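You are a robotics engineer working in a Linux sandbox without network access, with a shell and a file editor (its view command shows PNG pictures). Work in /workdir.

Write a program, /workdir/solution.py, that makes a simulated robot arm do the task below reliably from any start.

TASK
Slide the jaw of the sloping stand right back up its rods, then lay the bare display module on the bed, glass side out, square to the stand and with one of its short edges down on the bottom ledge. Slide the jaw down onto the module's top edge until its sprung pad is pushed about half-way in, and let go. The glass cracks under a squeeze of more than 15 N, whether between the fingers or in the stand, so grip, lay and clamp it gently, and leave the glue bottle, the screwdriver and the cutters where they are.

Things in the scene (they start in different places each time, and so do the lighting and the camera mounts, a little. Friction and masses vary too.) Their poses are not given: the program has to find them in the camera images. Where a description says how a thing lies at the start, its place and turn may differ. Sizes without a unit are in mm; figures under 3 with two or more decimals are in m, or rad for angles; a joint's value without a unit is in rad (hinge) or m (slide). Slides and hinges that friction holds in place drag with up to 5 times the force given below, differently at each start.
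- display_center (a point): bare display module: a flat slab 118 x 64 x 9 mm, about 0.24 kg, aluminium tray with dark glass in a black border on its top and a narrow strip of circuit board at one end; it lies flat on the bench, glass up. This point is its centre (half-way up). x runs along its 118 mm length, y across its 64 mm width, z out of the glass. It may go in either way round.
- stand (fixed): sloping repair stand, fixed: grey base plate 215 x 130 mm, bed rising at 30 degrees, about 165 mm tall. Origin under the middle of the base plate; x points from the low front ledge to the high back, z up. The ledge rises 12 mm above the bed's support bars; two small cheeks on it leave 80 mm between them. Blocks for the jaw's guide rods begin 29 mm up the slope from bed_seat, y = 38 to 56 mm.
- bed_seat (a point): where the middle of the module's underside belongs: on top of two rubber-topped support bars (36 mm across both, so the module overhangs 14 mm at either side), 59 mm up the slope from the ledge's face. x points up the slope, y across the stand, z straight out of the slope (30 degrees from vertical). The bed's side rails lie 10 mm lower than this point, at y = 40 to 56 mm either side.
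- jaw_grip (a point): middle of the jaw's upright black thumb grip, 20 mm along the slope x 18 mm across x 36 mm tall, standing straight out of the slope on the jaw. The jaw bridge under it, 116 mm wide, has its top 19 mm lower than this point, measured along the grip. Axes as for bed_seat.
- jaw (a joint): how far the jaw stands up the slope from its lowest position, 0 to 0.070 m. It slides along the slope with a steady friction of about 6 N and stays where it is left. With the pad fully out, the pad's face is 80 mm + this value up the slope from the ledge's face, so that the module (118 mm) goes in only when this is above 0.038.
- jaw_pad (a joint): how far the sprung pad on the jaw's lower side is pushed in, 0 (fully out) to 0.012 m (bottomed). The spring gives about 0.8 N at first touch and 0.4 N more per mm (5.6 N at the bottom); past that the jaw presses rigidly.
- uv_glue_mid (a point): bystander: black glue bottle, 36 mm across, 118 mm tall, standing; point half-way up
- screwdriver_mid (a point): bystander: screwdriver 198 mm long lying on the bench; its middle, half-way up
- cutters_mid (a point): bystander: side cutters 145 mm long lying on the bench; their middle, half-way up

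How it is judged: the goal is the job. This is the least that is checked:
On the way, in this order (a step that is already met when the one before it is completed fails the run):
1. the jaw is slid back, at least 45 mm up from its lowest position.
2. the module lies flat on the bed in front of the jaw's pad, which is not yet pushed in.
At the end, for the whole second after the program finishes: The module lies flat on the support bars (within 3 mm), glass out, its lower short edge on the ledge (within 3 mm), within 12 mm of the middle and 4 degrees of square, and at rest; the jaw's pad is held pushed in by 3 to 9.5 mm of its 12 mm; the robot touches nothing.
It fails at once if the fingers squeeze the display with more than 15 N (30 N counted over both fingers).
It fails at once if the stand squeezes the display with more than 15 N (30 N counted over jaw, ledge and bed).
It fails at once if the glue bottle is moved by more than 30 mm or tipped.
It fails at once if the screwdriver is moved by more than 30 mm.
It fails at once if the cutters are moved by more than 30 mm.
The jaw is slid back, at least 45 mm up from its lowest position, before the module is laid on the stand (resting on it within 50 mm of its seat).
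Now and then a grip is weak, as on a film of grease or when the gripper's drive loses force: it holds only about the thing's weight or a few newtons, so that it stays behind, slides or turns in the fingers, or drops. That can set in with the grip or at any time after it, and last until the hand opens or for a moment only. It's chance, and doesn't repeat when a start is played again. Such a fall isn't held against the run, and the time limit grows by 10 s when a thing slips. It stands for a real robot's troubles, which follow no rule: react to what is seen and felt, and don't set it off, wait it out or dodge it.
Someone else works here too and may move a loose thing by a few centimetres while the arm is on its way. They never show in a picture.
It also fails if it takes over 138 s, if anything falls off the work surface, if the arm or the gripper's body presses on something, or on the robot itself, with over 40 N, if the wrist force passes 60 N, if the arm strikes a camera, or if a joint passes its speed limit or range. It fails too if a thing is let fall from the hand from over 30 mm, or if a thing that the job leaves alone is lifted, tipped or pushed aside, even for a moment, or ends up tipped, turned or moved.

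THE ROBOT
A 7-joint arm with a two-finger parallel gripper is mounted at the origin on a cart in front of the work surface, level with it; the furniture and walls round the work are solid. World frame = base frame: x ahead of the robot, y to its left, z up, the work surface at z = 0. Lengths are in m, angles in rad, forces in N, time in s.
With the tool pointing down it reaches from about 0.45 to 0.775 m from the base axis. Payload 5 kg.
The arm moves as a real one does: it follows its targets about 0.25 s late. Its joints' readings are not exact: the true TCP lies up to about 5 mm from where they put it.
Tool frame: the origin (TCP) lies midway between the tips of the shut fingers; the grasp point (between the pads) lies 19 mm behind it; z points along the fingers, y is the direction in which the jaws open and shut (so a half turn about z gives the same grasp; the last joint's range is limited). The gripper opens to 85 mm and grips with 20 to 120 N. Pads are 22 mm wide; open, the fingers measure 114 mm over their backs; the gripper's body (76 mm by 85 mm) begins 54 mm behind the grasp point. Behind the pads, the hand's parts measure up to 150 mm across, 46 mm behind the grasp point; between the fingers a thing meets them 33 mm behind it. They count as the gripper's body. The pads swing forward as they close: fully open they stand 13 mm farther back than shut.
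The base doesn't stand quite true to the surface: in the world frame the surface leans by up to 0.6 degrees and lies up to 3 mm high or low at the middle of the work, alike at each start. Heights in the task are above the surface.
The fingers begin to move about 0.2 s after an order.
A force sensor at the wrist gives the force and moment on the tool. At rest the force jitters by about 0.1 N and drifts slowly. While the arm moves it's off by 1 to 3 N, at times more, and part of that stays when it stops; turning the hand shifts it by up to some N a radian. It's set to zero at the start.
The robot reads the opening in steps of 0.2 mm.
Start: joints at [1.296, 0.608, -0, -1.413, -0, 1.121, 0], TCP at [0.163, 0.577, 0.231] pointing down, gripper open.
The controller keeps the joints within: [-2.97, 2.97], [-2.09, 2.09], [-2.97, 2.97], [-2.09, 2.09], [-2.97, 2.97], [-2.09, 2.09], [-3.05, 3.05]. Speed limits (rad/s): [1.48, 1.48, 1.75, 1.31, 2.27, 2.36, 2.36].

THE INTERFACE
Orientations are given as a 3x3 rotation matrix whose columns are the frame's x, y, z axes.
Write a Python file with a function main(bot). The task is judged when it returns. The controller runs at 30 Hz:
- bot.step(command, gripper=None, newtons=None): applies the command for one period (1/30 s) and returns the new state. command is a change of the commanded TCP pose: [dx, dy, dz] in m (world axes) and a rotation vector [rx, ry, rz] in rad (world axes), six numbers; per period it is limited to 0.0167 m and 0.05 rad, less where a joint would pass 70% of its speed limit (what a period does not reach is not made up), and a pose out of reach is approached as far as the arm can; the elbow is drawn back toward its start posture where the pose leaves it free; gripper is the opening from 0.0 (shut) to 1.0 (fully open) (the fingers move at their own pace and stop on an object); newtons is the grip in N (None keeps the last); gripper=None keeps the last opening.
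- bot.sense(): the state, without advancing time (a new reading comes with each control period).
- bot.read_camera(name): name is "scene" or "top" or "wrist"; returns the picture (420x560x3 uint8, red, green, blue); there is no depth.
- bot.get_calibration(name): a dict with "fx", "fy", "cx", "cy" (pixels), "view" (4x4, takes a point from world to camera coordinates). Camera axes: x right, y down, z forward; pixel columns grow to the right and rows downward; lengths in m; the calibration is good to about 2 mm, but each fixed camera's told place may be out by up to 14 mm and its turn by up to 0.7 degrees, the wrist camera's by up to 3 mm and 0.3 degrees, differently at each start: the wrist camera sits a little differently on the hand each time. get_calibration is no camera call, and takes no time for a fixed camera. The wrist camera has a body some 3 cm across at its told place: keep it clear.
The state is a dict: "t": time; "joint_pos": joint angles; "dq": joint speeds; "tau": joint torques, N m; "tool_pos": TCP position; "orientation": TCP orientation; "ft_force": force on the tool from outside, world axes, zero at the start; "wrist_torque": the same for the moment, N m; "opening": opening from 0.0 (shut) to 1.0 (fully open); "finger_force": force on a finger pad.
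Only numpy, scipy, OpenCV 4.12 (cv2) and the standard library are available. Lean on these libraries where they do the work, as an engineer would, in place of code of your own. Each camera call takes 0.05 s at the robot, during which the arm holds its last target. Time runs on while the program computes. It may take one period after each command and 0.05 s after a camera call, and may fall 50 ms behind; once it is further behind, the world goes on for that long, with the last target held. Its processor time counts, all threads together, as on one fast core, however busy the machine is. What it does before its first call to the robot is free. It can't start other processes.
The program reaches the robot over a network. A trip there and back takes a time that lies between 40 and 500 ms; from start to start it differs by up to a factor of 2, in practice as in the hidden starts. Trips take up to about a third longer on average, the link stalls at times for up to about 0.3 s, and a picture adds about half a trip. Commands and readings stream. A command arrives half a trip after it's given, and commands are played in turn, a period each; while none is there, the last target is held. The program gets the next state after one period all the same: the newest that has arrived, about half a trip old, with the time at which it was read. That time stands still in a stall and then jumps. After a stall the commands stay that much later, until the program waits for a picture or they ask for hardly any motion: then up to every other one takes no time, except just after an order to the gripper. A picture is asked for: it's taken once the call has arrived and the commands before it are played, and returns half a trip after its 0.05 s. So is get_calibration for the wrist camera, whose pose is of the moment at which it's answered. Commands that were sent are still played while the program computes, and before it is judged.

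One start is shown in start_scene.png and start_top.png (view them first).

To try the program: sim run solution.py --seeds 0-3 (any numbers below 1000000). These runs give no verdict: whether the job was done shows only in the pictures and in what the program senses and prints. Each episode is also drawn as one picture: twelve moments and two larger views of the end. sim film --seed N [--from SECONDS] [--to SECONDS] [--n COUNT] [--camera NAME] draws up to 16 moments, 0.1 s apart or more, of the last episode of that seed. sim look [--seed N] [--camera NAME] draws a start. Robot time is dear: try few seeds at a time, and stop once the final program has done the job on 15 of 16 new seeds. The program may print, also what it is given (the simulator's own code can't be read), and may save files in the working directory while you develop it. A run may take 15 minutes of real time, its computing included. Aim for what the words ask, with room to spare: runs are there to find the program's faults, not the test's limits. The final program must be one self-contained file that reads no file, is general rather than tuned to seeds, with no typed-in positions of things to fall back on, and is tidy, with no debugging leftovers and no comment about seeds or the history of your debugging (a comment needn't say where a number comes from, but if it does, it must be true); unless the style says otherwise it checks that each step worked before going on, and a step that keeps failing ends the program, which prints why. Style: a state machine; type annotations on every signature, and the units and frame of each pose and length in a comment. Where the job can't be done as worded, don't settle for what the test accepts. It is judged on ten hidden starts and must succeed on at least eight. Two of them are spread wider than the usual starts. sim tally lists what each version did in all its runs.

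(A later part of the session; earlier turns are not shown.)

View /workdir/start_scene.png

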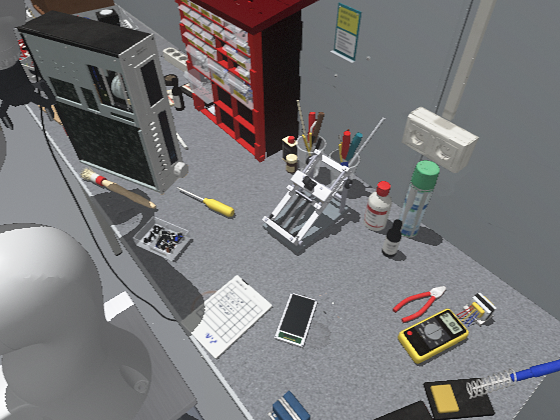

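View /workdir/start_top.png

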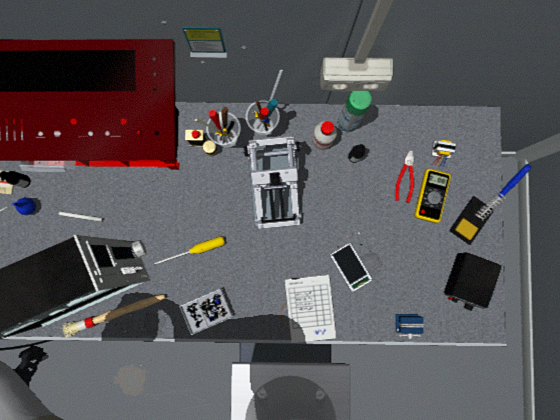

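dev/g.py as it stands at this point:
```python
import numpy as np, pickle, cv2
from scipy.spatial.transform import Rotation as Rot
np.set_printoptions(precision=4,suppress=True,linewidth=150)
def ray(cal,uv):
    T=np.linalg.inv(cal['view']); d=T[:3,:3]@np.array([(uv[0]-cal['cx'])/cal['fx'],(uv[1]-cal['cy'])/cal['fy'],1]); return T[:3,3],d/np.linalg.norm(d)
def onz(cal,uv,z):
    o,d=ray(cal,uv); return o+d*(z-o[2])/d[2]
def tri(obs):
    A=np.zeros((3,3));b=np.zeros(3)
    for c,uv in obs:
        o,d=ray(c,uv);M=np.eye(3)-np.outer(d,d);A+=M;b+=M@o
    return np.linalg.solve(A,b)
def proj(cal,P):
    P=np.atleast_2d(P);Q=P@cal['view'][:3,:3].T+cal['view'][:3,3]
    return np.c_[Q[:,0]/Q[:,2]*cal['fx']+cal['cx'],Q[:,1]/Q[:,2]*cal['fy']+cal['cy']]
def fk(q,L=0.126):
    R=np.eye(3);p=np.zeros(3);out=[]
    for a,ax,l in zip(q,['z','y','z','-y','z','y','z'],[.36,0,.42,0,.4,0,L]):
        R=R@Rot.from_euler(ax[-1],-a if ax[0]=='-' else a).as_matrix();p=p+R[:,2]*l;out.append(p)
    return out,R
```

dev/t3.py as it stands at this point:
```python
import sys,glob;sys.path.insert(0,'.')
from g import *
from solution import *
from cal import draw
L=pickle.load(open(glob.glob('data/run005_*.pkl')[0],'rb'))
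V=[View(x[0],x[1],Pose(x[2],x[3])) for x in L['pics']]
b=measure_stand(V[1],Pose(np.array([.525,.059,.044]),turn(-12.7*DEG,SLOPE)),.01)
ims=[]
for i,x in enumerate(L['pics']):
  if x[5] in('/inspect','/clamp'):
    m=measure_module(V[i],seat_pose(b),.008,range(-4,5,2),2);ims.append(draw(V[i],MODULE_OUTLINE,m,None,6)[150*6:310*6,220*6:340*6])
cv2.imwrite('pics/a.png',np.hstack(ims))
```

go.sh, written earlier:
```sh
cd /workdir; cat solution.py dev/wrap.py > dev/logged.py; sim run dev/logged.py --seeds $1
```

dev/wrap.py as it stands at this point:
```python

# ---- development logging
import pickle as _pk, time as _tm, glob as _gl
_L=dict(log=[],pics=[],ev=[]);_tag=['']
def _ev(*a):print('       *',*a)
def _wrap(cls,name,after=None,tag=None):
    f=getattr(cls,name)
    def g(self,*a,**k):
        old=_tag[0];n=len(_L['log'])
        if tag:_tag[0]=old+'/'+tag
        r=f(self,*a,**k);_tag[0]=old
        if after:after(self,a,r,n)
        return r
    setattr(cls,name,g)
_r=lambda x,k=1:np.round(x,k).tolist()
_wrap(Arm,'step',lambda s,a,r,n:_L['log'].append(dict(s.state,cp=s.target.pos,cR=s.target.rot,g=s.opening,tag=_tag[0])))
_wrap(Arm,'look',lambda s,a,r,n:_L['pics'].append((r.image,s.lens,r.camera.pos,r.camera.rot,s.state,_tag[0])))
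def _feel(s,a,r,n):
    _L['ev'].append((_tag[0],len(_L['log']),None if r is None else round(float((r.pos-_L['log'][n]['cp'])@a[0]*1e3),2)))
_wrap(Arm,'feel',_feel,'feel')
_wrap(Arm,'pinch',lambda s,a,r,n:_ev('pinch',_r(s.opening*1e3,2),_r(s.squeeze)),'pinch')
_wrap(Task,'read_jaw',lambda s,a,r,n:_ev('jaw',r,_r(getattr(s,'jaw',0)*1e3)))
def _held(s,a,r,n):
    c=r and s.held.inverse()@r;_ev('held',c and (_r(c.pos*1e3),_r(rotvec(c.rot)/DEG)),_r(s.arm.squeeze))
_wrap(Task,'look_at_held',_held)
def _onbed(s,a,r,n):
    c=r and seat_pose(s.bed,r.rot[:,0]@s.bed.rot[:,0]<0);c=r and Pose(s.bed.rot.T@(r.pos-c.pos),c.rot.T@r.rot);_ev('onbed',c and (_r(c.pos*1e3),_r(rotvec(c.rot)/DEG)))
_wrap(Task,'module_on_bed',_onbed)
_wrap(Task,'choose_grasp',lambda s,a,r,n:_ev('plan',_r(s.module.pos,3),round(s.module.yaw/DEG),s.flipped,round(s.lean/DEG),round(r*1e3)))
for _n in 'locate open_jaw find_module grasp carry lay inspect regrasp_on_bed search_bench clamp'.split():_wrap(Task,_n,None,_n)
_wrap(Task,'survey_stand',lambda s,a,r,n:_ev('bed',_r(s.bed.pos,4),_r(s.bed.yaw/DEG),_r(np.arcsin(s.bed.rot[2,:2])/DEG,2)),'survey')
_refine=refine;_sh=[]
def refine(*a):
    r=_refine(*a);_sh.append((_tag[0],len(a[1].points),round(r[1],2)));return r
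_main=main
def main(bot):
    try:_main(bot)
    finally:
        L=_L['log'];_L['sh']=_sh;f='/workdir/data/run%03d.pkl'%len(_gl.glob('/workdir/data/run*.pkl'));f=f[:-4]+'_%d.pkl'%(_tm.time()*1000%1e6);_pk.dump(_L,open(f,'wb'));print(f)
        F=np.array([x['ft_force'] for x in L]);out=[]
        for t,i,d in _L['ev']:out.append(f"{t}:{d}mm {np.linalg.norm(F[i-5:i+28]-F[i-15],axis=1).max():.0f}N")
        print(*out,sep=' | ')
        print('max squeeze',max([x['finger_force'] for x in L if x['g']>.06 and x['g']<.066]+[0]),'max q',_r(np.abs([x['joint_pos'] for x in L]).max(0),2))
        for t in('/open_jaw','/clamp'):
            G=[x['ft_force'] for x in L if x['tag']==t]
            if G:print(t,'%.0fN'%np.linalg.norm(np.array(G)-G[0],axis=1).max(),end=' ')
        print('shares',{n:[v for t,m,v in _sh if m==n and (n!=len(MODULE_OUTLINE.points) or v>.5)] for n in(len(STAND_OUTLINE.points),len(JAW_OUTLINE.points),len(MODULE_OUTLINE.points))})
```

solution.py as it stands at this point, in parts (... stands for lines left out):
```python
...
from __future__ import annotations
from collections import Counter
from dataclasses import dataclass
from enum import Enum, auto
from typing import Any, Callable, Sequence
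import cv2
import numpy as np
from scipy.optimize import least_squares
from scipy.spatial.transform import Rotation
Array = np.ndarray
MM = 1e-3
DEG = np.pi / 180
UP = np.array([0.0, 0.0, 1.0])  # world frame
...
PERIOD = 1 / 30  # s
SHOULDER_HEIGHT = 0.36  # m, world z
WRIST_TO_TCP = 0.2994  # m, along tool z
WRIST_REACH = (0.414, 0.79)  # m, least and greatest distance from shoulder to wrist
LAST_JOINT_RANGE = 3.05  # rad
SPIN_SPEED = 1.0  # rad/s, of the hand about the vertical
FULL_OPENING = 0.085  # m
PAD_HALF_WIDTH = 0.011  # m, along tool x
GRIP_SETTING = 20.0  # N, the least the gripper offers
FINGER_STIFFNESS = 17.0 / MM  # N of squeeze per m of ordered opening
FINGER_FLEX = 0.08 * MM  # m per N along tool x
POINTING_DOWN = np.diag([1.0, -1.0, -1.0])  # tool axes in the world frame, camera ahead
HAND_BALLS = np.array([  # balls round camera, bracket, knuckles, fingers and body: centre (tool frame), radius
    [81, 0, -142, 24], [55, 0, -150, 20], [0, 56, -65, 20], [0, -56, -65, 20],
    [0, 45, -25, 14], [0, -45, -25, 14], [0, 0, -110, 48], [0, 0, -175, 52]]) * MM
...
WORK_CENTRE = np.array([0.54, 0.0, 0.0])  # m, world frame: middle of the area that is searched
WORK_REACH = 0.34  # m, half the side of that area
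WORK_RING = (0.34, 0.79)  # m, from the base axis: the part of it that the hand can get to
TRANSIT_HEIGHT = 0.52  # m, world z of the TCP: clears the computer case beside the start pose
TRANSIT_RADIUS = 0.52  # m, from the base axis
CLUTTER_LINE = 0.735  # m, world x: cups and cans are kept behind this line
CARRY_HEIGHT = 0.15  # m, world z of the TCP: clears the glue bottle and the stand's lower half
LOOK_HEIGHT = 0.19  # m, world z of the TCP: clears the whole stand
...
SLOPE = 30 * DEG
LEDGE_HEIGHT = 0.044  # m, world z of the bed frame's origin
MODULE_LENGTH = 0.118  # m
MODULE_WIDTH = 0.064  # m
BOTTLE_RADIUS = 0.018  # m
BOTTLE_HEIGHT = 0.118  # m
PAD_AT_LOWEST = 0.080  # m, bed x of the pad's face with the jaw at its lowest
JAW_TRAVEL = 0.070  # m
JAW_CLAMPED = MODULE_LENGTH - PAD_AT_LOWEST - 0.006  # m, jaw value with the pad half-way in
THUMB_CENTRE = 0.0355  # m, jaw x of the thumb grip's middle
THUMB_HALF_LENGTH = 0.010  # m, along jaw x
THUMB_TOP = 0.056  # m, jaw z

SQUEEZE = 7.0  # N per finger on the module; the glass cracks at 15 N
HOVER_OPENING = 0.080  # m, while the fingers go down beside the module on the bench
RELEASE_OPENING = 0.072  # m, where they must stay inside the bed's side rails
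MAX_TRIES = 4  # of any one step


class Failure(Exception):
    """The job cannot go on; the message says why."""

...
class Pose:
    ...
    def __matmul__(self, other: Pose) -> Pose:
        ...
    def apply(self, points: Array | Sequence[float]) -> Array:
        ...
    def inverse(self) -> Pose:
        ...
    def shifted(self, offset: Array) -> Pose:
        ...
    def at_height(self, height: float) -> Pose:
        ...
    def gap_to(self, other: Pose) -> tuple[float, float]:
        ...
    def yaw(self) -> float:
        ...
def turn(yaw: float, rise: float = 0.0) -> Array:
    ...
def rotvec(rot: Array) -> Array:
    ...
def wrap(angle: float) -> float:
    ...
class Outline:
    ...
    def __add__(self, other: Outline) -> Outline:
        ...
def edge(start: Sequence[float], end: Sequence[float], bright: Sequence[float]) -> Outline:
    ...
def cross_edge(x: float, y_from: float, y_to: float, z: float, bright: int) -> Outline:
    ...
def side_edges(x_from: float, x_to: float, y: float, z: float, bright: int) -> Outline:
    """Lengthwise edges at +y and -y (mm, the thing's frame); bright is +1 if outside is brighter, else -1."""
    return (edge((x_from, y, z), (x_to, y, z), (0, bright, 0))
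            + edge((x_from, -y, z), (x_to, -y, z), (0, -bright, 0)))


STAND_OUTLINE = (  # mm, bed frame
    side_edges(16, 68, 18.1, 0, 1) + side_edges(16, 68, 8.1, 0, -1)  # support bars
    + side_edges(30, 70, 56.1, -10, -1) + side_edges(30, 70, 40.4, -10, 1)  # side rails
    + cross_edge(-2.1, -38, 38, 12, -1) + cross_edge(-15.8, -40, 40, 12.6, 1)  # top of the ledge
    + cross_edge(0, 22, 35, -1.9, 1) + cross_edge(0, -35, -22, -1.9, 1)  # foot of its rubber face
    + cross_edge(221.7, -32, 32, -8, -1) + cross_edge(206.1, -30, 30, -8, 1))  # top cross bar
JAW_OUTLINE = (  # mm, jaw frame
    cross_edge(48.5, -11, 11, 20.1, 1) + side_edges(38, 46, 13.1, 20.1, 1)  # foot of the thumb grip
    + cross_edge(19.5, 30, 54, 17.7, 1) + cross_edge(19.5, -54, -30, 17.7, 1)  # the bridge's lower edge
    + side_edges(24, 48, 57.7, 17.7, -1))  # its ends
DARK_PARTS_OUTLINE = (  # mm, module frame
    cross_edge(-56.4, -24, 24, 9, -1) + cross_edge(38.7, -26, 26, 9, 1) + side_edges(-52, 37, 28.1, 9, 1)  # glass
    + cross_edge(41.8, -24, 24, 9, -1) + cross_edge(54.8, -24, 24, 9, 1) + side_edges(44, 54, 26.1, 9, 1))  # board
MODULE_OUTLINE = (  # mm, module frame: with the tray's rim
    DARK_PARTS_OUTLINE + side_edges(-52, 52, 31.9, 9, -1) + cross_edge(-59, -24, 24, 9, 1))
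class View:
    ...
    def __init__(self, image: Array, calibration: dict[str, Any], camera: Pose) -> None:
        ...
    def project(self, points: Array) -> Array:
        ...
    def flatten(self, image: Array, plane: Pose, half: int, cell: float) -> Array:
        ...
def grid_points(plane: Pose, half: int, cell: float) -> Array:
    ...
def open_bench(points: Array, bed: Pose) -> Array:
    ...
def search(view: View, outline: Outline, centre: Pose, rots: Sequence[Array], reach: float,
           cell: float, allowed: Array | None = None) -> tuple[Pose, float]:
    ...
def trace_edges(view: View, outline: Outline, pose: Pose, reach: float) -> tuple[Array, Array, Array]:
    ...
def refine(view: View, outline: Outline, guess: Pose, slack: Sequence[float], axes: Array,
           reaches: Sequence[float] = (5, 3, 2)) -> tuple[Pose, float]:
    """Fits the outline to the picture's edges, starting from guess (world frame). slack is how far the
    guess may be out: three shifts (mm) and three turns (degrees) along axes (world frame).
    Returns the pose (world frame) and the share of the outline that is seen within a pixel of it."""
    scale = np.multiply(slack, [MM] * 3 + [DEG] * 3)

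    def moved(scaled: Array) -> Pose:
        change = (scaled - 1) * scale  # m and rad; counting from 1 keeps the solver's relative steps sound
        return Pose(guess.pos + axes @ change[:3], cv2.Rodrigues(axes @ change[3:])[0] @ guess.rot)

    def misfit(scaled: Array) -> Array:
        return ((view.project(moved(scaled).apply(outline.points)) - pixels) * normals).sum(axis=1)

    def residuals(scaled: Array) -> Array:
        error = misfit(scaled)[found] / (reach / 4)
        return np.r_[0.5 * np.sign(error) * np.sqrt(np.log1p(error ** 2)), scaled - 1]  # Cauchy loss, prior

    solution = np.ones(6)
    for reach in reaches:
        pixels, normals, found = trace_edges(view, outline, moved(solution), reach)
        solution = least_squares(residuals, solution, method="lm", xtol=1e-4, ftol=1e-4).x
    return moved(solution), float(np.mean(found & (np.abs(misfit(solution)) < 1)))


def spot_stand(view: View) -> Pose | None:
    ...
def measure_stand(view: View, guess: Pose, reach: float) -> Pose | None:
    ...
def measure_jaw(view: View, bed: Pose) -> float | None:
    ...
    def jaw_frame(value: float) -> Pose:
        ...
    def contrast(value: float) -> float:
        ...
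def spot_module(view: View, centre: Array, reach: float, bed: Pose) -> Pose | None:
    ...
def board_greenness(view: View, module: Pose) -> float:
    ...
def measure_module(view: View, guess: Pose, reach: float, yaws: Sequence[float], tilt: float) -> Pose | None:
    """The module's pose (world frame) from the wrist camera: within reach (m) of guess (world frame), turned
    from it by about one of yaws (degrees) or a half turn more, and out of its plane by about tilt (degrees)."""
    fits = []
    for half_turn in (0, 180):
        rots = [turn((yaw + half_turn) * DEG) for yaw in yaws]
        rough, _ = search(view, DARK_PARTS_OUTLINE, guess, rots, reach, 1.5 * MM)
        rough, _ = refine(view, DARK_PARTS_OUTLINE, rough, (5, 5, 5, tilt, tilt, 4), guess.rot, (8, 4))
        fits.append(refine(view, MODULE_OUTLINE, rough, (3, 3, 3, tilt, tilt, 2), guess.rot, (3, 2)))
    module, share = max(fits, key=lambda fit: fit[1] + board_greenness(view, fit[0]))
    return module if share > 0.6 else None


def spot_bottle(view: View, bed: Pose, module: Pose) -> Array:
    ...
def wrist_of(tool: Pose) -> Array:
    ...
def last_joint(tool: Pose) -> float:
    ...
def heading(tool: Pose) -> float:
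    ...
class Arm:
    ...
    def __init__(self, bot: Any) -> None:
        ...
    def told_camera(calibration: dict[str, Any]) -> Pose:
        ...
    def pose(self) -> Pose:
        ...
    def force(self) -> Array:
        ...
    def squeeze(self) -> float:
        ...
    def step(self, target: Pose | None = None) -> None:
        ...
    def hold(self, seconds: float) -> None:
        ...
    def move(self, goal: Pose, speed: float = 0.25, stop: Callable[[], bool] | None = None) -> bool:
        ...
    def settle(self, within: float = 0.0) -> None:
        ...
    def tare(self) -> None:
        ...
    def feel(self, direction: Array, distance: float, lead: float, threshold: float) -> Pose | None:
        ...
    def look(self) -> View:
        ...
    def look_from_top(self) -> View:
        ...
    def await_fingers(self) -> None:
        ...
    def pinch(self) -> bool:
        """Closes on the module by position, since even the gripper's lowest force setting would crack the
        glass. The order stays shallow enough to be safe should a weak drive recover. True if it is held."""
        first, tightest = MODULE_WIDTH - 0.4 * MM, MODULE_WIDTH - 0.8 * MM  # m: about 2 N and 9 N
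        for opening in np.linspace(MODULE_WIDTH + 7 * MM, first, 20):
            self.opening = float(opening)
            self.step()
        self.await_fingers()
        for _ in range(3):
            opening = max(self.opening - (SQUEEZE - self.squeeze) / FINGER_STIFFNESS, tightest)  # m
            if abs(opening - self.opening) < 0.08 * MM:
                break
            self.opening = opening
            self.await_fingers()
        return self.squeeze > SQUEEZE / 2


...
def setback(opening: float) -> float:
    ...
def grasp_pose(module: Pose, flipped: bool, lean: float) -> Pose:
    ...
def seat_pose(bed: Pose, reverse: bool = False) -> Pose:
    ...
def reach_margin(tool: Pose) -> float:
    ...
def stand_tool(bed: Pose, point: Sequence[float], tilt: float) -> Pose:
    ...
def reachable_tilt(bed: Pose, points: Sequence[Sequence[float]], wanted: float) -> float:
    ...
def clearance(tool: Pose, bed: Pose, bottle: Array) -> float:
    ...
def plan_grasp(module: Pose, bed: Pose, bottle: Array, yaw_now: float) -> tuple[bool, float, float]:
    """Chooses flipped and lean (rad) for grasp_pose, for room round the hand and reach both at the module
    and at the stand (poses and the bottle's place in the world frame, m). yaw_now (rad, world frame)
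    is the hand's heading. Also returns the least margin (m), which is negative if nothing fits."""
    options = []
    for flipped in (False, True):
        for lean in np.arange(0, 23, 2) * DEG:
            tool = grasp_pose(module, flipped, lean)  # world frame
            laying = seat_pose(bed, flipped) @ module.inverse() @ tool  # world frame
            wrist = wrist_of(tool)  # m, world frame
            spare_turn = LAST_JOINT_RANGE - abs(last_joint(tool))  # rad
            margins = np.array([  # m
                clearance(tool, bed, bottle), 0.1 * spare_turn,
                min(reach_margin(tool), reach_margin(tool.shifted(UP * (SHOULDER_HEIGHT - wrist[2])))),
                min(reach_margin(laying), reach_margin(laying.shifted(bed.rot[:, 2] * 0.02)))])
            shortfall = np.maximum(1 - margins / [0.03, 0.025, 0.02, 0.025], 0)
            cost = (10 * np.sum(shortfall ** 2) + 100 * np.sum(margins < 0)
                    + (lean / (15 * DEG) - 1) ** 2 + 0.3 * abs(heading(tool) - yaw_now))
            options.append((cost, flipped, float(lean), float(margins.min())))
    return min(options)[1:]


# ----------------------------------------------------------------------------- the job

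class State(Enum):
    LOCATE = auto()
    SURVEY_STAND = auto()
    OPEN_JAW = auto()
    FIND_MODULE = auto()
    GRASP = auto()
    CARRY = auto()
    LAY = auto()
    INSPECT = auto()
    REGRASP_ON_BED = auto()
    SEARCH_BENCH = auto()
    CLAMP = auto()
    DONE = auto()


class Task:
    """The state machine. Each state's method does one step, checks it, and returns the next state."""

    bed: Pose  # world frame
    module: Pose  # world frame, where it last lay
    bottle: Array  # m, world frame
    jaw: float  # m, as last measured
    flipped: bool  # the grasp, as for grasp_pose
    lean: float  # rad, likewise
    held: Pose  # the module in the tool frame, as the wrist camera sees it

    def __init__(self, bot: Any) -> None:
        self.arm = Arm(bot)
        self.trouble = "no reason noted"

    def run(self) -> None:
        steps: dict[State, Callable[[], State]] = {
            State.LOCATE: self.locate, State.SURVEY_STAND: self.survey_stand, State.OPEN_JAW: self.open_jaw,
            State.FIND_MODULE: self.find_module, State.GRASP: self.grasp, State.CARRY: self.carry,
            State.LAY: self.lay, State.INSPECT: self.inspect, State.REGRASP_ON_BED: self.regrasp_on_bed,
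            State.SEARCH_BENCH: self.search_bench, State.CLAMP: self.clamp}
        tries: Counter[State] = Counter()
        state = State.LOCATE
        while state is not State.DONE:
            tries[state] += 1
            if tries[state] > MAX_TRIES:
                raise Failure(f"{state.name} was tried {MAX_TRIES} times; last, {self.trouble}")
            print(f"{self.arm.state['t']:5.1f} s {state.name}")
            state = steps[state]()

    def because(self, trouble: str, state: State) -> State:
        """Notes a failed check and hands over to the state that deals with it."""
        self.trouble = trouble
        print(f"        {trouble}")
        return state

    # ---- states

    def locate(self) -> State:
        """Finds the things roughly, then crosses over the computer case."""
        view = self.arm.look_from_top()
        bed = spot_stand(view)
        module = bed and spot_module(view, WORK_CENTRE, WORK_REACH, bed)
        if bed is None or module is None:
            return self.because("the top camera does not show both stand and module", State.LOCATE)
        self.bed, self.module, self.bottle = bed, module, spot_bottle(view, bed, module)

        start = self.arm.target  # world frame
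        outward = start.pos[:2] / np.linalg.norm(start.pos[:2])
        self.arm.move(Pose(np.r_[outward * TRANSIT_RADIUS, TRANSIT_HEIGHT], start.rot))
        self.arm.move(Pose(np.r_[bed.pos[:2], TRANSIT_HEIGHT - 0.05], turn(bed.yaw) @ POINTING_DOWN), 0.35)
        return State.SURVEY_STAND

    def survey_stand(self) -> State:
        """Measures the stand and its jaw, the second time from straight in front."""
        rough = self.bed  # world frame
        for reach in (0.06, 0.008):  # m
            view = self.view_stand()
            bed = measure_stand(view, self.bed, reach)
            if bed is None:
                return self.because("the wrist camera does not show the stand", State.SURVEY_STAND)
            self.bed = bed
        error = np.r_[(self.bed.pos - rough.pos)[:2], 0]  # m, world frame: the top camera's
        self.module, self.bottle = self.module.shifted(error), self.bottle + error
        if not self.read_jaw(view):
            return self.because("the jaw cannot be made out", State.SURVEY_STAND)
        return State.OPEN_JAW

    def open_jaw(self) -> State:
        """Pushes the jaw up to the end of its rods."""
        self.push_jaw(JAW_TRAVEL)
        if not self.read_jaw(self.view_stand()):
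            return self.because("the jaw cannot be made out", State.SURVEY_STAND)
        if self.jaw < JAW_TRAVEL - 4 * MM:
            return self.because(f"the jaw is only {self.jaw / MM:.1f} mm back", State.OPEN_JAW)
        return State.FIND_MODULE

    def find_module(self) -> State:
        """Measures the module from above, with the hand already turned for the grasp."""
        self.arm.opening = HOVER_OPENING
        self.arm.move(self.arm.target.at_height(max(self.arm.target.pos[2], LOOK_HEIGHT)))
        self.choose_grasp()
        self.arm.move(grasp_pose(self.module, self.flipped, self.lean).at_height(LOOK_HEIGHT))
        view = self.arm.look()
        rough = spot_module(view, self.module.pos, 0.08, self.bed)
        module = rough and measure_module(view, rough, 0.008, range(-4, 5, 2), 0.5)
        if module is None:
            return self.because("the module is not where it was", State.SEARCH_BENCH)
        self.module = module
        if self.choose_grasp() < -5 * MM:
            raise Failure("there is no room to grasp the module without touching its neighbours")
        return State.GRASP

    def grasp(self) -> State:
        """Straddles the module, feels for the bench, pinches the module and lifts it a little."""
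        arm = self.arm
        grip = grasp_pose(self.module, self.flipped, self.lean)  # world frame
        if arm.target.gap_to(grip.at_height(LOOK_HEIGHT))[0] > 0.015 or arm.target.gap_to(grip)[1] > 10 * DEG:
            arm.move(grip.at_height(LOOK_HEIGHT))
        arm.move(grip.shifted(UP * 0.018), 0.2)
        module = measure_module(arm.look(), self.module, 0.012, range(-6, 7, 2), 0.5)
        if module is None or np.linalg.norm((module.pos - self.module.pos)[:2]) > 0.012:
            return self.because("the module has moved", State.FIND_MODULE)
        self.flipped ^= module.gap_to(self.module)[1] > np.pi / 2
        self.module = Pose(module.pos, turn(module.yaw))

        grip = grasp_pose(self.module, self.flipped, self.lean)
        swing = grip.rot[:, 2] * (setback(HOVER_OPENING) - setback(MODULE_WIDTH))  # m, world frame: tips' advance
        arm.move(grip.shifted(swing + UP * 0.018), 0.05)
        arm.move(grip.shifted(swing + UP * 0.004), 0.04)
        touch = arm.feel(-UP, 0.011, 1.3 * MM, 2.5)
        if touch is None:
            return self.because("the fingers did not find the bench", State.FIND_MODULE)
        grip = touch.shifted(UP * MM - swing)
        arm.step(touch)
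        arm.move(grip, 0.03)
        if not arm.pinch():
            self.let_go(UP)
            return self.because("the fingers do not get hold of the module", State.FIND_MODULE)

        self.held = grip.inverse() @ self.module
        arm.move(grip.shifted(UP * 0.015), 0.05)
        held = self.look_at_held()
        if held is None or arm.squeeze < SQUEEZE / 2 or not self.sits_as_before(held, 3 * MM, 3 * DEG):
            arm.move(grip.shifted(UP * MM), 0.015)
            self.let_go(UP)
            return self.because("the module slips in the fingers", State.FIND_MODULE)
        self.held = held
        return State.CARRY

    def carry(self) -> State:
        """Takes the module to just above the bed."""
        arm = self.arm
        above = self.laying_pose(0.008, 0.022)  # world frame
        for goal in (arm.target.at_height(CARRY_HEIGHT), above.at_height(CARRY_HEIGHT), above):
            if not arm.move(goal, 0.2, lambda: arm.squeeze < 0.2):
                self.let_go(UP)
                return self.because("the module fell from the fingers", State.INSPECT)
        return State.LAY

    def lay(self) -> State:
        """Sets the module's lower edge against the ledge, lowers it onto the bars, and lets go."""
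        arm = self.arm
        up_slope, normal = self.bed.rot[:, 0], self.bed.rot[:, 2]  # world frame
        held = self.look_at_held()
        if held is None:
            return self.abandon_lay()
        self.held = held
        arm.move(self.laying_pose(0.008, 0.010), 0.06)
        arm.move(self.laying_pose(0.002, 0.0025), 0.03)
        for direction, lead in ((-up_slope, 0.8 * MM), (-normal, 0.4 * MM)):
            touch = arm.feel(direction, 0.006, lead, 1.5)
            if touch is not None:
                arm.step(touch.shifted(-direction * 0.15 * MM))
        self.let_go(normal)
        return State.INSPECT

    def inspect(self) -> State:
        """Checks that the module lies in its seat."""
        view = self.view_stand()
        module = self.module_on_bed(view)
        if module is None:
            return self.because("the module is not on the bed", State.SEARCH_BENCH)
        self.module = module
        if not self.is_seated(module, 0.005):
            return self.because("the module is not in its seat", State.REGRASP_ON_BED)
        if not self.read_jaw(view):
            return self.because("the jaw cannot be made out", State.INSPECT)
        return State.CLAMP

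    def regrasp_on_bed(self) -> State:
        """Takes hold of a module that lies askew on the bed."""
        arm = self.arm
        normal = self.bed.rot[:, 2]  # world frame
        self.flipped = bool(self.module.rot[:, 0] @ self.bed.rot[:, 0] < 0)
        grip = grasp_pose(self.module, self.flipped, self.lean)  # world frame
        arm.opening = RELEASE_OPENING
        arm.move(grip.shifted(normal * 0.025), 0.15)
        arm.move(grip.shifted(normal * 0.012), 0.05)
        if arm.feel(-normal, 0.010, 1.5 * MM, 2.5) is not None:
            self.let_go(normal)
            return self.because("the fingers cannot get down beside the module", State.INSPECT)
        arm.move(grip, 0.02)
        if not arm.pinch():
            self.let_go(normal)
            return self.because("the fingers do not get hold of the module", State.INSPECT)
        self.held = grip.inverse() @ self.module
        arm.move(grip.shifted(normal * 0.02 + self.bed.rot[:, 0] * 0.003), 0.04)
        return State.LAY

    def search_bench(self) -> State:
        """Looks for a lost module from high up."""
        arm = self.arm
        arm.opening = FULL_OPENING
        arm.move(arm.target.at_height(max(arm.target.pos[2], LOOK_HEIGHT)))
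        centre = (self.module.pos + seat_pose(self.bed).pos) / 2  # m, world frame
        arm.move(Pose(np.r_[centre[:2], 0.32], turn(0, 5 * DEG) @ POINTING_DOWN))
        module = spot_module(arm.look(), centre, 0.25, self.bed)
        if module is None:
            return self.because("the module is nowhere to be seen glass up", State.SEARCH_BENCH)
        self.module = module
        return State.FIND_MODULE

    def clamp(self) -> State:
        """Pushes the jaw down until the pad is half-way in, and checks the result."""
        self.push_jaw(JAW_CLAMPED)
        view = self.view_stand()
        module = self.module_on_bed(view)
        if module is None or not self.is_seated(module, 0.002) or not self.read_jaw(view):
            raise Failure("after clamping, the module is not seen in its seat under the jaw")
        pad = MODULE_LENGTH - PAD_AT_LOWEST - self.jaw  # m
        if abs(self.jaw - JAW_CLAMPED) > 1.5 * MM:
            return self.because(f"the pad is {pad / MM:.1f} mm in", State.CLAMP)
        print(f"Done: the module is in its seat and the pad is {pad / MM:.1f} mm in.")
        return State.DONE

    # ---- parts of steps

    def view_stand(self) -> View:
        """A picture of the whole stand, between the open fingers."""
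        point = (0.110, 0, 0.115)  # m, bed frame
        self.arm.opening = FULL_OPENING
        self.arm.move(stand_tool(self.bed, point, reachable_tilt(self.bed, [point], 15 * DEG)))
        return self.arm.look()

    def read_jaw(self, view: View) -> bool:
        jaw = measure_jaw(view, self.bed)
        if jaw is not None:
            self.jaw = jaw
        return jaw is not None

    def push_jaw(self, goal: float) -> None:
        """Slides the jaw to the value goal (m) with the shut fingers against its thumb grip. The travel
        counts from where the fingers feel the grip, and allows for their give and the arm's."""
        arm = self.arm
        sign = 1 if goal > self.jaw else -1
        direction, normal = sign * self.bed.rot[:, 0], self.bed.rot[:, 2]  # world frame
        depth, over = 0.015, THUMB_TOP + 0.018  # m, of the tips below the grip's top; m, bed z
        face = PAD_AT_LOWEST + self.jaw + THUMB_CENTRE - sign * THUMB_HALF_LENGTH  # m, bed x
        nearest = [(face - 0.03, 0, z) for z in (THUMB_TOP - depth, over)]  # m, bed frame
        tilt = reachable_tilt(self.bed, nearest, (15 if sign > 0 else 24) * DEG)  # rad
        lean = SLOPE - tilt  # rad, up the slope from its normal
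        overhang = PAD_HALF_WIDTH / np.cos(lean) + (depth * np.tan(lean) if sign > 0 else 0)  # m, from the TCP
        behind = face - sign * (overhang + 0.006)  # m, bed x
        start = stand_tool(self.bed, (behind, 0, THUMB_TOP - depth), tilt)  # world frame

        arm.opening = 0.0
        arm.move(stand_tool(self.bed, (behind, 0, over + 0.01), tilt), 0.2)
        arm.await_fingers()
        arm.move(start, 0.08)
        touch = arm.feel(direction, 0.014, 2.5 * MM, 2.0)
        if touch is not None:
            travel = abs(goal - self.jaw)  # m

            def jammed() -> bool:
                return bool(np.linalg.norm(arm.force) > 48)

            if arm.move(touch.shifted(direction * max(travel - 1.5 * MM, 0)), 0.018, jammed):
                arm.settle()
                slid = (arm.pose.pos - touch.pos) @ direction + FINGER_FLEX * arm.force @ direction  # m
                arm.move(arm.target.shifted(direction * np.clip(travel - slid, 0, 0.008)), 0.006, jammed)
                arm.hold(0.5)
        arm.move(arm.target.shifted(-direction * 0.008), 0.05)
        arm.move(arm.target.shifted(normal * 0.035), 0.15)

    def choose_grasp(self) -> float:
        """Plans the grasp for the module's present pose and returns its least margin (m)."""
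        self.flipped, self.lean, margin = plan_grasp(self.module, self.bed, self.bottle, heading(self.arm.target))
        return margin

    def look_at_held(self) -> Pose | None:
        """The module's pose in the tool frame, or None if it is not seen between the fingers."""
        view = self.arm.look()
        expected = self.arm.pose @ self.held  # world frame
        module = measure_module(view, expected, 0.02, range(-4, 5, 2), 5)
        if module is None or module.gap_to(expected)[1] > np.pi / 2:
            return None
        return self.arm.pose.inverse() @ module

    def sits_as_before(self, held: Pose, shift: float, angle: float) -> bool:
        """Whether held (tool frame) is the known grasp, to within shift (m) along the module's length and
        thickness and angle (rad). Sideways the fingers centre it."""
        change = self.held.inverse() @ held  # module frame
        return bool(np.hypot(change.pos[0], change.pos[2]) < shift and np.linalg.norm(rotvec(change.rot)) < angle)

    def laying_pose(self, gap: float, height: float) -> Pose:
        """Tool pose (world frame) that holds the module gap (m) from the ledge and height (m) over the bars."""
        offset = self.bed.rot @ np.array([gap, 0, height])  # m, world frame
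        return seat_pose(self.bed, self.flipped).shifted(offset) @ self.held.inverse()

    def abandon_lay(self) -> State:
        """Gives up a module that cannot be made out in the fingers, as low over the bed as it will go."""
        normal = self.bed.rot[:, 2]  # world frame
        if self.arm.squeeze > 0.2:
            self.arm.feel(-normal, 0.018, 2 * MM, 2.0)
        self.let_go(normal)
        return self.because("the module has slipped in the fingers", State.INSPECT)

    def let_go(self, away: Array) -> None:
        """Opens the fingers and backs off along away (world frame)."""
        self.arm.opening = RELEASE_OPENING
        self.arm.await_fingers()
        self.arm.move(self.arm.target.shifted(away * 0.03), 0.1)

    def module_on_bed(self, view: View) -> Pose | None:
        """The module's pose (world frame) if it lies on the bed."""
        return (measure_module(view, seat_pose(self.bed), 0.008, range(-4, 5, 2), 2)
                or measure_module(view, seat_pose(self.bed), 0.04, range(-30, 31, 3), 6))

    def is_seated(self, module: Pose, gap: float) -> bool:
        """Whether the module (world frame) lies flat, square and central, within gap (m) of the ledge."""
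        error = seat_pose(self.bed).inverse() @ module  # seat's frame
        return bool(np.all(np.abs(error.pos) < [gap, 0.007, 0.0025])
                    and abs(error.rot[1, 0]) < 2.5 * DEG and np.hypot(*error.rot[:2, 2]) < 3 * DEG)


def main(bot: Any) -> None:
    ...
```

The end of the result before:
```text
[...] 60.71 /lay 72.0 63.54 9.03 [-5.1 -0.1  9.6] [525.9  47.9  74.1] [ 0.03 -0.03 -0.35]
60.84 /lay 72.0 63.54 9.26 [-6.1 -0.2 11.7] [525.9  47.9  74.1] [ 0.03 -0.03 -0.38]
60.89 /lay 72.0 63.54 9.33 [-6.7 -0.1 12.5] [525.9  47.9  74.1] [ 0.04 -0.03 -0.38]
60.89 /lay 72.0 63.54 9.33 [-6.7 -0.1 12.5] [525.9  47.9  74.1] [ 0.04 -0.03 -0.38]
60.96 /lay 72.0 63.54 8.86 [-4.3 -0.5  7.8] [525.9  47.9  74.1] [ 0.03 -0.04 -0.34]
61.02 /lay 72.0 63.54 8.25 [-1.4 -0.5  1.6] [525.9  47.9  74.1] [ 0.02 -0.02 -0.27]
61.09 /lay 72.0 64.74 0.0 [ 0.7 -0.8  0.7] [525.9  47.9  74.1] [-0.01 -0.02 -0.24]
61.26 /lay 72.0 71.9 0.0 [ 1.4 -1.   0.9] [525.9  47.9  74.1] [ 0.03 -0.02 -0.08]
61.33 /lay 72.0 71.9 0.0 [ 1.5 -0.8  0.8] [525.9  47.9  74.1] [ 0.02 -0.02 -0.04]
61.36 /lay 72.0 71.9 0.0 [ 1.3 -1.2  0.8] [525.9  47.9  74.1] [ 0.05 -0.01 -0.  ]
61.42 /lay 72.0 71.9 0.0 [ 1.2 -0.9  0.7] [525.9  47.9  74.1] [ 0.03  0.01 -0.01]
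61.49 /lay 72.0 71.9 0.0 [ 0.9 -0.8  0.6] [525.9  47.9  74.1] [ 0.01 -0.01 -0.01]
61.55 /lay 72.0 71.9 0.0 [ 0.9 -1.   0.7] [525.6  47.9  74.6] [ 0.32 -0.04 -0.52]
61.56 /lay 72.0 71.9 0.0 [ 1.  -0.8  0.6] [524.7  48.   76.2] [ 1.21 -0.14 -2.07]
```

```bash
cd /workdir; python3 - <<'E'
s=open('solution.py').read()
def R(a,b):
    global s
    assert a in s,a
    s=s.replace(a,b)
def B(a,b,new):
    global s
    i=s.index(a);j=s.index(b,i);s=s[:i]+new+s[j:]
R("cross_edge(48.5, -11, 11, 20.1, 1) + side_edges(38, 46,","cross_edge(49.2, -11, 11, 20.1, 1) + side_edges(39, 47,")
R("19.5, 30, 54","20.2, 30, 54");R("19.5, -54","20.2, -54");R("side_edges(24, 48, 57.7","side_edges(25, 49, 57.7")
R("THUMB_CENTRE = 0.0355","THUMB_CENTRE = 0.036")
B("        rough, _ = refine(view, DARK_PARTS_OUTLINE","    module, share = max(fits",'''        tilted, _ = refine(view, DARK_PARTS_OUTLINE, rough, (5, 5, 5, tilt, tilt, 4), guess.rot, (8, 4))
        fits += [refine(view, MODULE_OUTLINE, start, (3, 3, 3, tilt, tilt, 2), guess.rot, (3, 2))
                 for start in (rough, tilted)]  # the wide search copes with tilt but can catch a neighbour's edge
''')
R("reaches: Sequence[float] = (5, 3, 2))","reaches: Sequence[float])")
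R("Returns the pose (world frame) and the share","Each round looks\n    for the edges within one of reaches (pixels).\n    Returns the pose (world frame) and the share")
R("along axes (world frame).\n    Each round looks","along axes (world frame). Each round looks")
B("HOVER_OPENING = ","MAX_TRIES",'''WEAK_SQUEEZE = 3.5  # N; below this the grip is failing
NO_SQUEEZE = 0.2  # N; below this the fingers are empty
STRADDLE_OPENING = 0.080  # m, while the fingers are beside the module without holding it
''')
s=s.replace("HOVER_OPENING","STRADDLE_OPENING").replace("RELEASE_OPENING","STRADDLE_OPENING")
R("return self.squeeze > SQUEEZE / 2","return self.squeeze > WEAK_SQUEEZE")
R("        self.arm.move(Pose(np.r_[bed.pos[:2], TRANSIT_HEIGHT - 0.05], turn(bed.yaw) @ POINTING_DOWN), 0.35)",
"        in_front = np.r_[bed.pos[:2] - 0.045, TRANSIT_HEIGHT - 0.05]  # m, world frame: away from the drawer cabinet\n        self.arm.move(Pose(in_front, turn(bed.yaw) @ POINTING_DOWN), 0.35)")
R("reachable_tilt(self.bed, nearest, (15 if sign > 0 else 24) * DEG)  # rad","reachable_tilt(self.bed, nearest, 24 * DEG)  # rad; tilting keeps the wrist from the cabinet")
R("    CLAMP = auto()\n","    CLAMP = auto()\n    VERIFY = auto()\n")
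R("State.CLAMP: self.clamp}","State.CLAMP: self.clamp, State.VERIFY: self.verify}")
R("    held: Pose  # the module in the tool frame, as the wrist camera sees it\n","""    pick: Pose  # world frame, the tool's pose when it took the module from the bench
    sound_hold: Pose  # tool frame, the module as the wrist camera saw it just after that
    held: Pose  # tool frame, the module as the wrist camera last saw it
""")
B("        grip = touch.shifted(UP * MM - swing)","    def search_bench",'''        self.pick = touch.shifted(UP * MM - swing)
        arm.step(touch)
        arm.move(self.pick, 0.03)
        if not arm.pinch():
            self.let_go(UP)
            return self.because("the fingers do not get hold of the module", State.FIND_MODULE)

        self.held = self.pick.inverse() @ self.module
        arm.move(self.pick.shifted(UP * 0.010), 0.04)
        if not self.check_hold(0.003, 0.003, 3 * DEG) or arm.squeeze < WEAK_SQUEEZE:
            self.set_down(UP, 0.010)
            return self.because("the module slips in the fingers", State.FIND_MODULE)
        self.sound_hold = self.held
        return State.CARRY

    def carry(self) -> State:
        """Takes the module to just above the bed, feeling all the way that it is still held."""
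        arm = self.arm
        if not arm.move(self.pick.at_height(CARRY_HEIGHT), 0.2, lambda: arm.squeeze < WEAK_SQUEEZE):
            arm.move(self.pick.shifted(UP * 0.012), 0.12)
            self.set_down(UP, 0.012)
            return self.because("the grip weakened during the lift", State.FIND_MODULE)
        above = self.laying_pose(0.008, 0.022)  # world frame
        for goal in (above.at_height(CARRY_HEIGHT), above):
            if not arm.move(goal, 0.2, lambda: arm.squeeze < NO_SQUEEZE):
                fell_at = arm.pose.pos  # m, world frame
                self.rise()
                if open_bench(fell_at, self.bed):
                    self.module = Pose(fell_at, self.module.rot).at_height(0)
                    return self.because("the module fell on the bench", State.FIND_MODULE)
                return self.because("the module fell at the stand", State.INSPECT)
        return State.LAY

    def lay(self) -> State:
        """Sets the module's lower edge against the ledge, lowers it onto the bars, and lets go."""
        arm = self.arm
        up_slope, normal = self.bed.rot[:, 0], self.bed.rot[:, 2]  # world frame
        if not self.check_hold(0.012, 0.005, 8 * DEG):
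            self.set_down(normal, 0.020)
            return self.because("the module has slipped in the fingers", State.INSPECT)
        arm.move(self.laying_pose(0.008, 0.010), 0.06)
        arm.move(self.laying_pose(0.002, 0.0035), 0.03)  # the bars are felt up to 2 mm higher than they are seen
        for direction, lead in ((-up_slope, 0.8 * MM), (-normal, 0.3 * MM)):  # the bars are the stiffer contact
            touch = arm.feel(direction, 0.005, lead, 1.2) if arm.squeeze > NO_SQUEEZE else None
            if touch is not None:
                arm.step(touch.shifted(-direction * 0.15 * MM))
        self.let_go(normal)
        return State.INSPECT

    def inspect(self) -> State:
        """Checks that the module lies in its seat."""
        view = self.view_stand()
        module = self.module_on_bed(view)
        if module is None:
            return self.because("the module is not on the bed", State.SEARCH_BENCH)
        self.module = module
        if not self.is_seated(module):
            return self.because("the module is not in its seat", State.REGRASP_ON_BED)
        if not self.read_jaw(view):
            return self.because("the jaw cannot be made out", State.INSPECT)
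        return State.CLAMP

    def regrasp_on_bed(self) -> State:
        """Takes hold of a module that lies askew on the bed, in the same way as it was held before."""
        arm = self.arm
        normal = self.bed.rot[:, 2]  # world frame
        flipped = bool(self.module.rot[:, 0] @ self.bed.rot[:, 0] < 0)
        self.held = self.sound_hold = self.sound_hold @ Pose(np.zeros(3), turn(np.pi * (flipped != self.flipped)))
        self.flipped = flipped
        arm.opening = STRADDLE_OPENING
        arm.move((self.module @ self.held.inverse()).shifted(normal * 0.025), 0.15)
        module = measure_module(arm.look(), self.module, 0.008, range(-4, 5, 2), 4)
        if module is None or module.gap_to(self.module)[1] > np.pi / 2:
            return self.because("the module cannot be made out on the bed", State.INSPECT)
        grip = module @ self.held.inverse()  # world frame
        if not 0.025 < self.bed.inverse().apply(grip.pos)[0] < 0.075:
            raise Failure("the module lies askew where the fingers would strike the cheeks or the rod blocks")
        arm.move(grip.shifted(normal * 0.015), 0.05)
        arm.move(grip, 0.03)
        if not arm.pinch():
            self.let_go(normal)
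            return self.because("the fingers do not get hold of the module", State.INSPECT)
        arm.move(grip.shifted(normal * 0.02 + self.bed.rot[:, 0] * 0.003), 0.04)
        return State.LAY

''')
B("    def search_bench","    # ---- parts of steps",'''    def search_bench(self) -> State:
        """Looks for a lost module from high up."""
        self.rise()
        centre = (self.module.pos + seat_pose(self.bed).pos) / 2  # m, world frame
        self.arm.move(Pose(np.r_[centre[:2], 0.32], turn(0, 5 * DEG) @ POINTING_DOWN))
        module = spot_module(self.arm.look(), centre, 0.25, self.bed)
        if module is None:
            return self.because("the module is not to be seen glass up on the bench", State.INSPECT)
        self.module = module
        return State.FIND_MODULE

    def clamp(self) -> State:
        """Pushes the jaw down until the pad is half-way in."""
        self.push_jaw(JAW_CLAMPED)
        return State.VERIFY

    def verify(self) -> State:
        """Checks the finished job, with the hand clear of the stand."""
        view = self.view_stand()
        module = self.module_on_bed(view)
        if module is None or not self.is_seated(module) or not self.read_jaw(view):
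            return self.because("the module is not seen in its seat under the jaw", State.VERIFY)
        pad = MODULE_LENGTH - PAD_AT_LOWEST - self.jaw  # m
        if abs(self.jaw - JAW_CLAMPED) > 1.5 * MM:
            return self.because(f"the pad is {pad / MM:.1f} mm in", State.CLAMP)
        print(f"Done: the module is in its seat and the pad is {pad / MM:.1f} mm in.")
        return State.DONE

''')
R('''        self.arm.opening = STRADDLE_OPENING
        self.arm.move(self.arm.target.at_height(max(self.arm.target.pos[2], LOOK_HEIGHT)))
''','''        self.rise()
''')
R("    def read_jaw(self, view: View) -> bool:\n",'''    def rise(self) -> None:
        """Takes the empty hand up to where it clears the stand."""
        self.arm.opening = STRADDLE_OPENING
        self.arm.move(self.arm.target.at_height(max(self.arm.target.pos[2], LOOK_HEIGHT)))

    def read_jaw(self, view: View) -> bool:
        """Updates jaw from a picture of the stand. True if it could be made out."""
''')
B("    def look_at_held","    def laying_pose",'''    def check_hold(self, along: float, out: float, angle: float) -> bool:
        """Looks at the module in the fingers and updates held. False if it is gone, or has slid by more than
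        along (m, module x) or out (m, module z), or has turned by more than angle (rad)."""
        view = self.arm.look()
        expected = self.arm.pose @ self.held  # world frame
        module = measure_module(view, expected, 0.02, range(-4, 5, 2), 5)
        if module is None or self.arm.squeeze < NO_SQUEEZE:
            return False
        slid = np.abs(expected.inverse().apply(module.pos))  # m, module frame
        if slid[0] > along or slid[2] > out or module.gap_to(expected)[1] > angle:
            return False
        self.held = self.arm.pose.inverse() @ module
        return True

''')
B("    def abandon_lay","    def let_go",'''    def set_down(self, up: Array, distance: float) -> None:
        """Lowers a badly held module against up (world frame), by at most distance (m), and lets go."""
        if self.arm.squeeze > NO_SQUEEZE:
            touch = self.arm.feel(-up, distance, 1.2 * MM, 1.0)
            self.arm.step(touch)
        self.let_go(up)

''')
B("    def is_seated","def main",'''    def is_seated(self, module: Pose) -> bool:
        """Whether the module (world frame) lies on the ledge, central, flat and square."""
        error = seat_pose(self.bed).inverse() @ module  # seat's frame
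        return bool(np.all(np.abs(error.pos) < [0.0025, 0.007, 0.0028])
                    and abs(error.rot[1, 0]) < 2.5 * DEG and np.hypot(*error.rot[:2, 2]) < 2.5 * DEG)


''')
open('solution.py','w').write(s)
w=open('dev/wrap.py').read()
i=w.index("def _held");j=w.index("def _onbed")
w=w[:i]+'''_ch=Task.check_hold
def _check(s,*a):
    h=s.held;r=_ch(s,*a);c=h.inverse()@s.held;_ev('held',r,_r(c.pos*1e3),_r(rotvec(c.rot)/DEG),_r(s.arm.squeeze));return r
Task.check_hold=_check
'''+w[j:]
w=w.replace("search_bench clamp'","search_bench clamp verify'").replace("(n!=len(MODULE_OUTLINE.points) or v>.5)]","n!=len(MODULE_OUTLINE.points)]").replace(",len(MODULE_OUTLINE.points))})",")},[max(z) for z in np.reshape([v for t,m,v in _sh if m==len(MODULE_OUTLINE.points)],(-1,4)).tolist()])")
open('dev/wrap.py','w').write(w)
E
cat > dev/t3.py <<'E'
import sys,glob;sys.path.insert(0,'.')
from g import *
from solution import *
for f in sorted(glob.glob('data/run*.pkl')):
  L=pickle.load(open(f,'rb'));V=[View(x[0],x[1],Pose(x[2],x[3])) for x in L['pics']]
  s=L['pics'][1][4];t=Pose(s['tool_pos'],s['orientation']);R=turn(t.yaw,SLOPE)
  b=measure_stand(V[1],Pose(t.pos-R@[.11,0,.115],R),.03)
  for i,x in enumerate(L['pics']):
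    if x[5] in('/inspect','/clamp','/verify'):
      m=measure_module(V[i],seat_pose(b),.008,range(-4,5,2),2);e=seat_pose(b).inverse()@m;print(f,x[5],(e.pos/MM).round(1),(e.rot[:2,2]/DEG).round(1),round(measure_jaw(V[i],b)/MM,1))
E
python3 dev/t3.py; for s in 123 110 156 117; do bash dev/go.sh $s & done > /tmp/o; wait; cat /tmp/o
```

```text
data/run000_108271.pkl /inspect [0.7 0.4 0.4] [-0.2 -0.1] 69.0
data/run000_108271.pkl /clamp [0.7 0.4 0.4] [-0.2 -0.1] 30.5
data/run001_120002.pkl /inspect [-0.1 -0.2  0.3] [0.2 0.3] 69.6
data/run001_120002.pkl /clamp [-0.5 -0.1  0.2] [-0.3  0.2] 30.1
data/run002_280388.pkl /inspect [ 0.5 -0.3  1.1] [-0.3  0. ] 70.2
data/run002_280388.pkl /clamp [-0.1 -0.2  1.1] [-0.8 -0. ] 30.7
data/run003_283063.pkl /inspect [ 0.5 -0.4  0.5] [-0.4  0.1] 70.2
data/run003_283063.pkl /clamp [ 0.5 -0.5  0.4] [-0.4  0.1] 30.8
data/run004_285821.pkl /inspect [ 0.1 -0.5  0.8] [-0.   0.2] 70.2
data/run004_285821.pkl /clamp [-0.3 -0.5  0.7] [-0.5 -0. ] 30.8
data/run005_308732.pkl /inspect [ 0.5 -0.2  0.6] [-0.4 -0.1] 70.0
data/run005_308732.pkl /inspect [ 0.6 -0.1  0.5] [-0.8  0.1] 70.0
data/run005_308732.pkl /clamp [0.4 0.  0.5] [-0.5 -0.1] 31.1
seed 156: ran (85.73 s, 1.68 s of it while the program computed)
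  peaks (forces smoothed over 0.04 s; joint_speed as a share of its limit): {'wrist_N': 20.5, 'joint_speed': 0.48}; upsets: ['display was moved 20 mm at 32.0 s']
  printed:
      0.0 s LOCATE
      5.4 s SURVEY_STAND
           * jaw True 5.7
           * bed [0.4049, 0.1469, 0.0427] -13.1 [30.05, 0.26]
     10.5 s OPEN_JAW
           * jaw True 70.6
     26.9 s FIND_MODULE
           * plan [0.42, -0.266, 0.0] -135 True 22 11
           * plan [0.425, -0.271, 0.001] -133 True 22 11
     31.2 s GRASP
            the module has moved
     34.1 s FIND_MODULE
           * plan [0.425, -0.271, 0.001] -133 True 22 11
           * plan [0.404, -0.268, 0.0] -133 True 22 11
     36.6 s GRASP
           * pinch 63.31 7.3
           * held True [0.2, 0.3, -0.0] [0.6, 0.1, 0.1] 7.4
     50.2 s CARRY
     54.9 s LAY
           * held True [-0.2, 0.1, 0.2] [-0.0, 0.0, -0.1] 7.4
     66.7 s INSPECT
           * onbed ([0.1, 0.2, 0.7], [0.2, 0.1, -0.0])
           * jaw True 70.5
     69.1 s CLAMP
     81.7 s VERIFY
           * onbed ([-0.5, 0.1, 0.6], [0.2, 0.7, -0.0])
           * jaw True 31.3
    Done: the module is in its seat and the pad is 6.7 mm in.
    /workdir/data/run006_582061.pkl
    /open_jaw:6.75mm 14N | /grasp:4.06mm 14N | /lay:2.26mm 6N | /lay:0.9mm 4N | /clamp:4.76mm 11N
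    max squeeze 7.695828527212143 max q [1.3, 0.9, 0.39, 2.07, 0.35, 1.7, 1.04]
    /open_jaw 21N /clamp 21N shares {279: [0.99, 1.0], 57: [1.0, 0.7, 0.68, 0.91]} [0.93, 0.29, 0.93, 0.92, 0.91, 0.78, 1.0, 0.95]
seed 110: ran (91.75 s, 1.4 s of it while the program computed)
  peaks (forces smoothed over 0.04 s; joint_speed as a share of its limit): {'wrist_N': 24.68, 'joint_speed': 0.43}
  printed:
      0.0 s LOCATE
      6.0 s SURVEY_STAND
           * jaw True 5.6
           * bed [0.523, 0.0477, 0.0468] 0.7 [30.17, 0.1]
     12.0 s OPEN_JAW
           * jaw True 70.9
     30.1 s FIND_MODULE
           * plan [0.571, -0.167, 0.0] 120 False 22 8
           * plan [0.573, -0.172, 0.004] 119 False 22 4
     34.8 s GRASP
           * pinch 63.31 7.5
           * held True [0.0, 0.3, -0.1] [-0.5, 0.5, -0.0] 7.6
     51.5 s CARRY
     55.7 s LAY
           * held True [-0.5, 0.1, -0.1] [-0.0, 0.3, 0.2] 7.6
     70.8 s INSPECT
           * onbed ([0.5, -0.2, 0.6], [-0.3, -0.3, -0.0])
           * jaw True 70.9
     73.5 s CLAMP
     87.2 s VERIFY
           * onbed ([0.4, -0.2, 0.6], [-0.3, -0.4, -0.0])
           * jaw True 31.3
    Done: the module is in its seat and the pad is 6.7 mm in.
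    /workdir/data/run007_589156.pkl
    /open_jaw:7.24mm 15N | /grasp:6.6mm 21N | /lay:1.79mm 5N | /lay:1.34mm 6N | /clamp:5.57mm 11N
    max squeeze 7.802018076181412 max q [1.3, 0.93, 0.48, 1.98, 0.54, 1.7, 2.04]
    /open_jaw 25N /clamp 21N shares {279: [0.87, 0.99], 57: [0.98, 0.84, 0.84, 0.96]} [1.0, 0.96, 0.97, 0.84, 0.96, 0.96]
seed 123: ran (95.39 s, 1.4 s of it while the program computed)
  peaks (forces smoothed over 0.04 s; joint_speed as a share of its limit): {'wrist_N': 24.45, 'joint_speed': 0.45}; upsets: ['display was moved 18 mm at 8.2 s']
  printed:
      0.0 s LOCATE
      5.6 s SURVEY_STAND
           * jaw True 4.6
           * bed [0.5106, 0.0413, 0.0466] -9.4 [30.36, 0.04]
     11.5 s OPEN_JAW
           * jaw True 70.5
     29.1 s FIND_MODULE
           * plan [0.593, -0.166, 0.0] 170 True 6 4
           * plan [0.608, -0.174, 0.004] 172 False 22 7
     32.8 s GRASP
           * pinch 63.31 7.6
           * held True [-0.3, 0.7, 0.0] [0.2, 0.9, 0.0] 7.7
     52.8 s CARRY
     57.9 s LAY
           * held True [0.0, 0.1, 0.2] [0.1, -0.1, -0.0] 7.7
     74.1 s INSPECT
           * onbed ([1.0, -0.2, 0.8], [-0.2, -0.4, 0.1])
           * jaw True 70.6
     76.8 s CLAMP
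     91.0 s VERIFY
           * onbed ([1.1, -0.2, 1.0], [-0.1, -0.5, 0.0])
           * jaw True 31.6
    Done: the module is in its seat and the pad is 6.4 mm in.
    /workdir/data/run009_590216.pkl
    /open_jaw:5.95mm 15N | /grasp:5.74mm 25N | /lay:1.36mm 5N | /lay:1.6mm 8N | /clamp:6.34mm 11N
    max squeeze 7.867961525917053 max q [1.3, 0.9, 0.48, 2.02, 0.52, 1.71, 2.91]
    /open_jaw 23N /clamp 18N shares {279: [0.92, 0.96], 57: [0.95, 0.98, 0.98, 1.0]} [1.0, 0.96, 0.95, 0.83, 0.99, 0.99]
seed 117: ran (89.62 s, 0.93 s of it while the program computed)
  peaks (forces smoothed over 0.04 s; joint_speed as a share of its limit): {'wrist_N': 23.97, 'joint_speed': 0.45}; upsets: ['display was moved 29 mm at 30.9 s']
  printed:
      0.0 s LOCATE
      5.6 s SURVEY_STAND
           * jaw True 11.6
           * bed [0.4673, 0.0603, 0.0423] -3.9 [30.07, -0.37]
     11.5 s OPEN_JAW
           * jaw True 70.8
     28.6 s FIND_MODULE
           * plan [0.527, -0.227, 0.0] 5 True 16 24
           * plan [0.543, -0.201, -0.0] 6 True 16 24
     34.3 s GRASP
           * pinch 63.31 7.6
           * held True [0.1, -0.3, 0.0] [-0.4, -1.0, -0.0] 7.7
     48.1 s CARRY
     53.1 s LAY
           * held True [0.1, 0.0, 0.1] [0.1, -0.0, -0.0] 7.7
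     68.0 s INSPECT
           * onbed ([0.3, -0.7, 0.7], [0.2, -0.1, 0.1])
           * jaw True 70.9
     70.9 s CLAMP
     85.2 s VERIFY
           * onbed ([-0.2, -0.7, 0.7], [-0.0, 0.4, 0.1])
           * jaw True 31.5
    Done: the module is in its seat and the pad is 6.5 mm in.
    /workdir/data/run008_589696.pkl
    /open_jaw:5.14mm 14N | /grasp:1.23mm 21N | /lay:1.65mm 5N | /lay:1.41mm 9N | /clamp:6.27mm 12N
    max squeeze 7.850926369428635 max q [1.3, 0.87, 0.46, 2.05, 0.55, 1.71, 2.53]
    /open_jaw 24N /clamp 22N shares {279: [0.9, 1.0], 57: [0.79, 0.75, 0.72, 0.96]} [0.93, 0.89, 0.89, 0.81, 0.98, 0.94]
seed 156 drawn, picture: /workdir/pics/film_12_156.png
1 run
seed 110 drawn, picture: /workdir/pics/film_13_110.png
1 run
seed 117 drawn, picture: /workdir/pics/film_14_117.png
1 run
seed 123 drawn, picture: /workdir/pics/film_11_123.png
1 run
```

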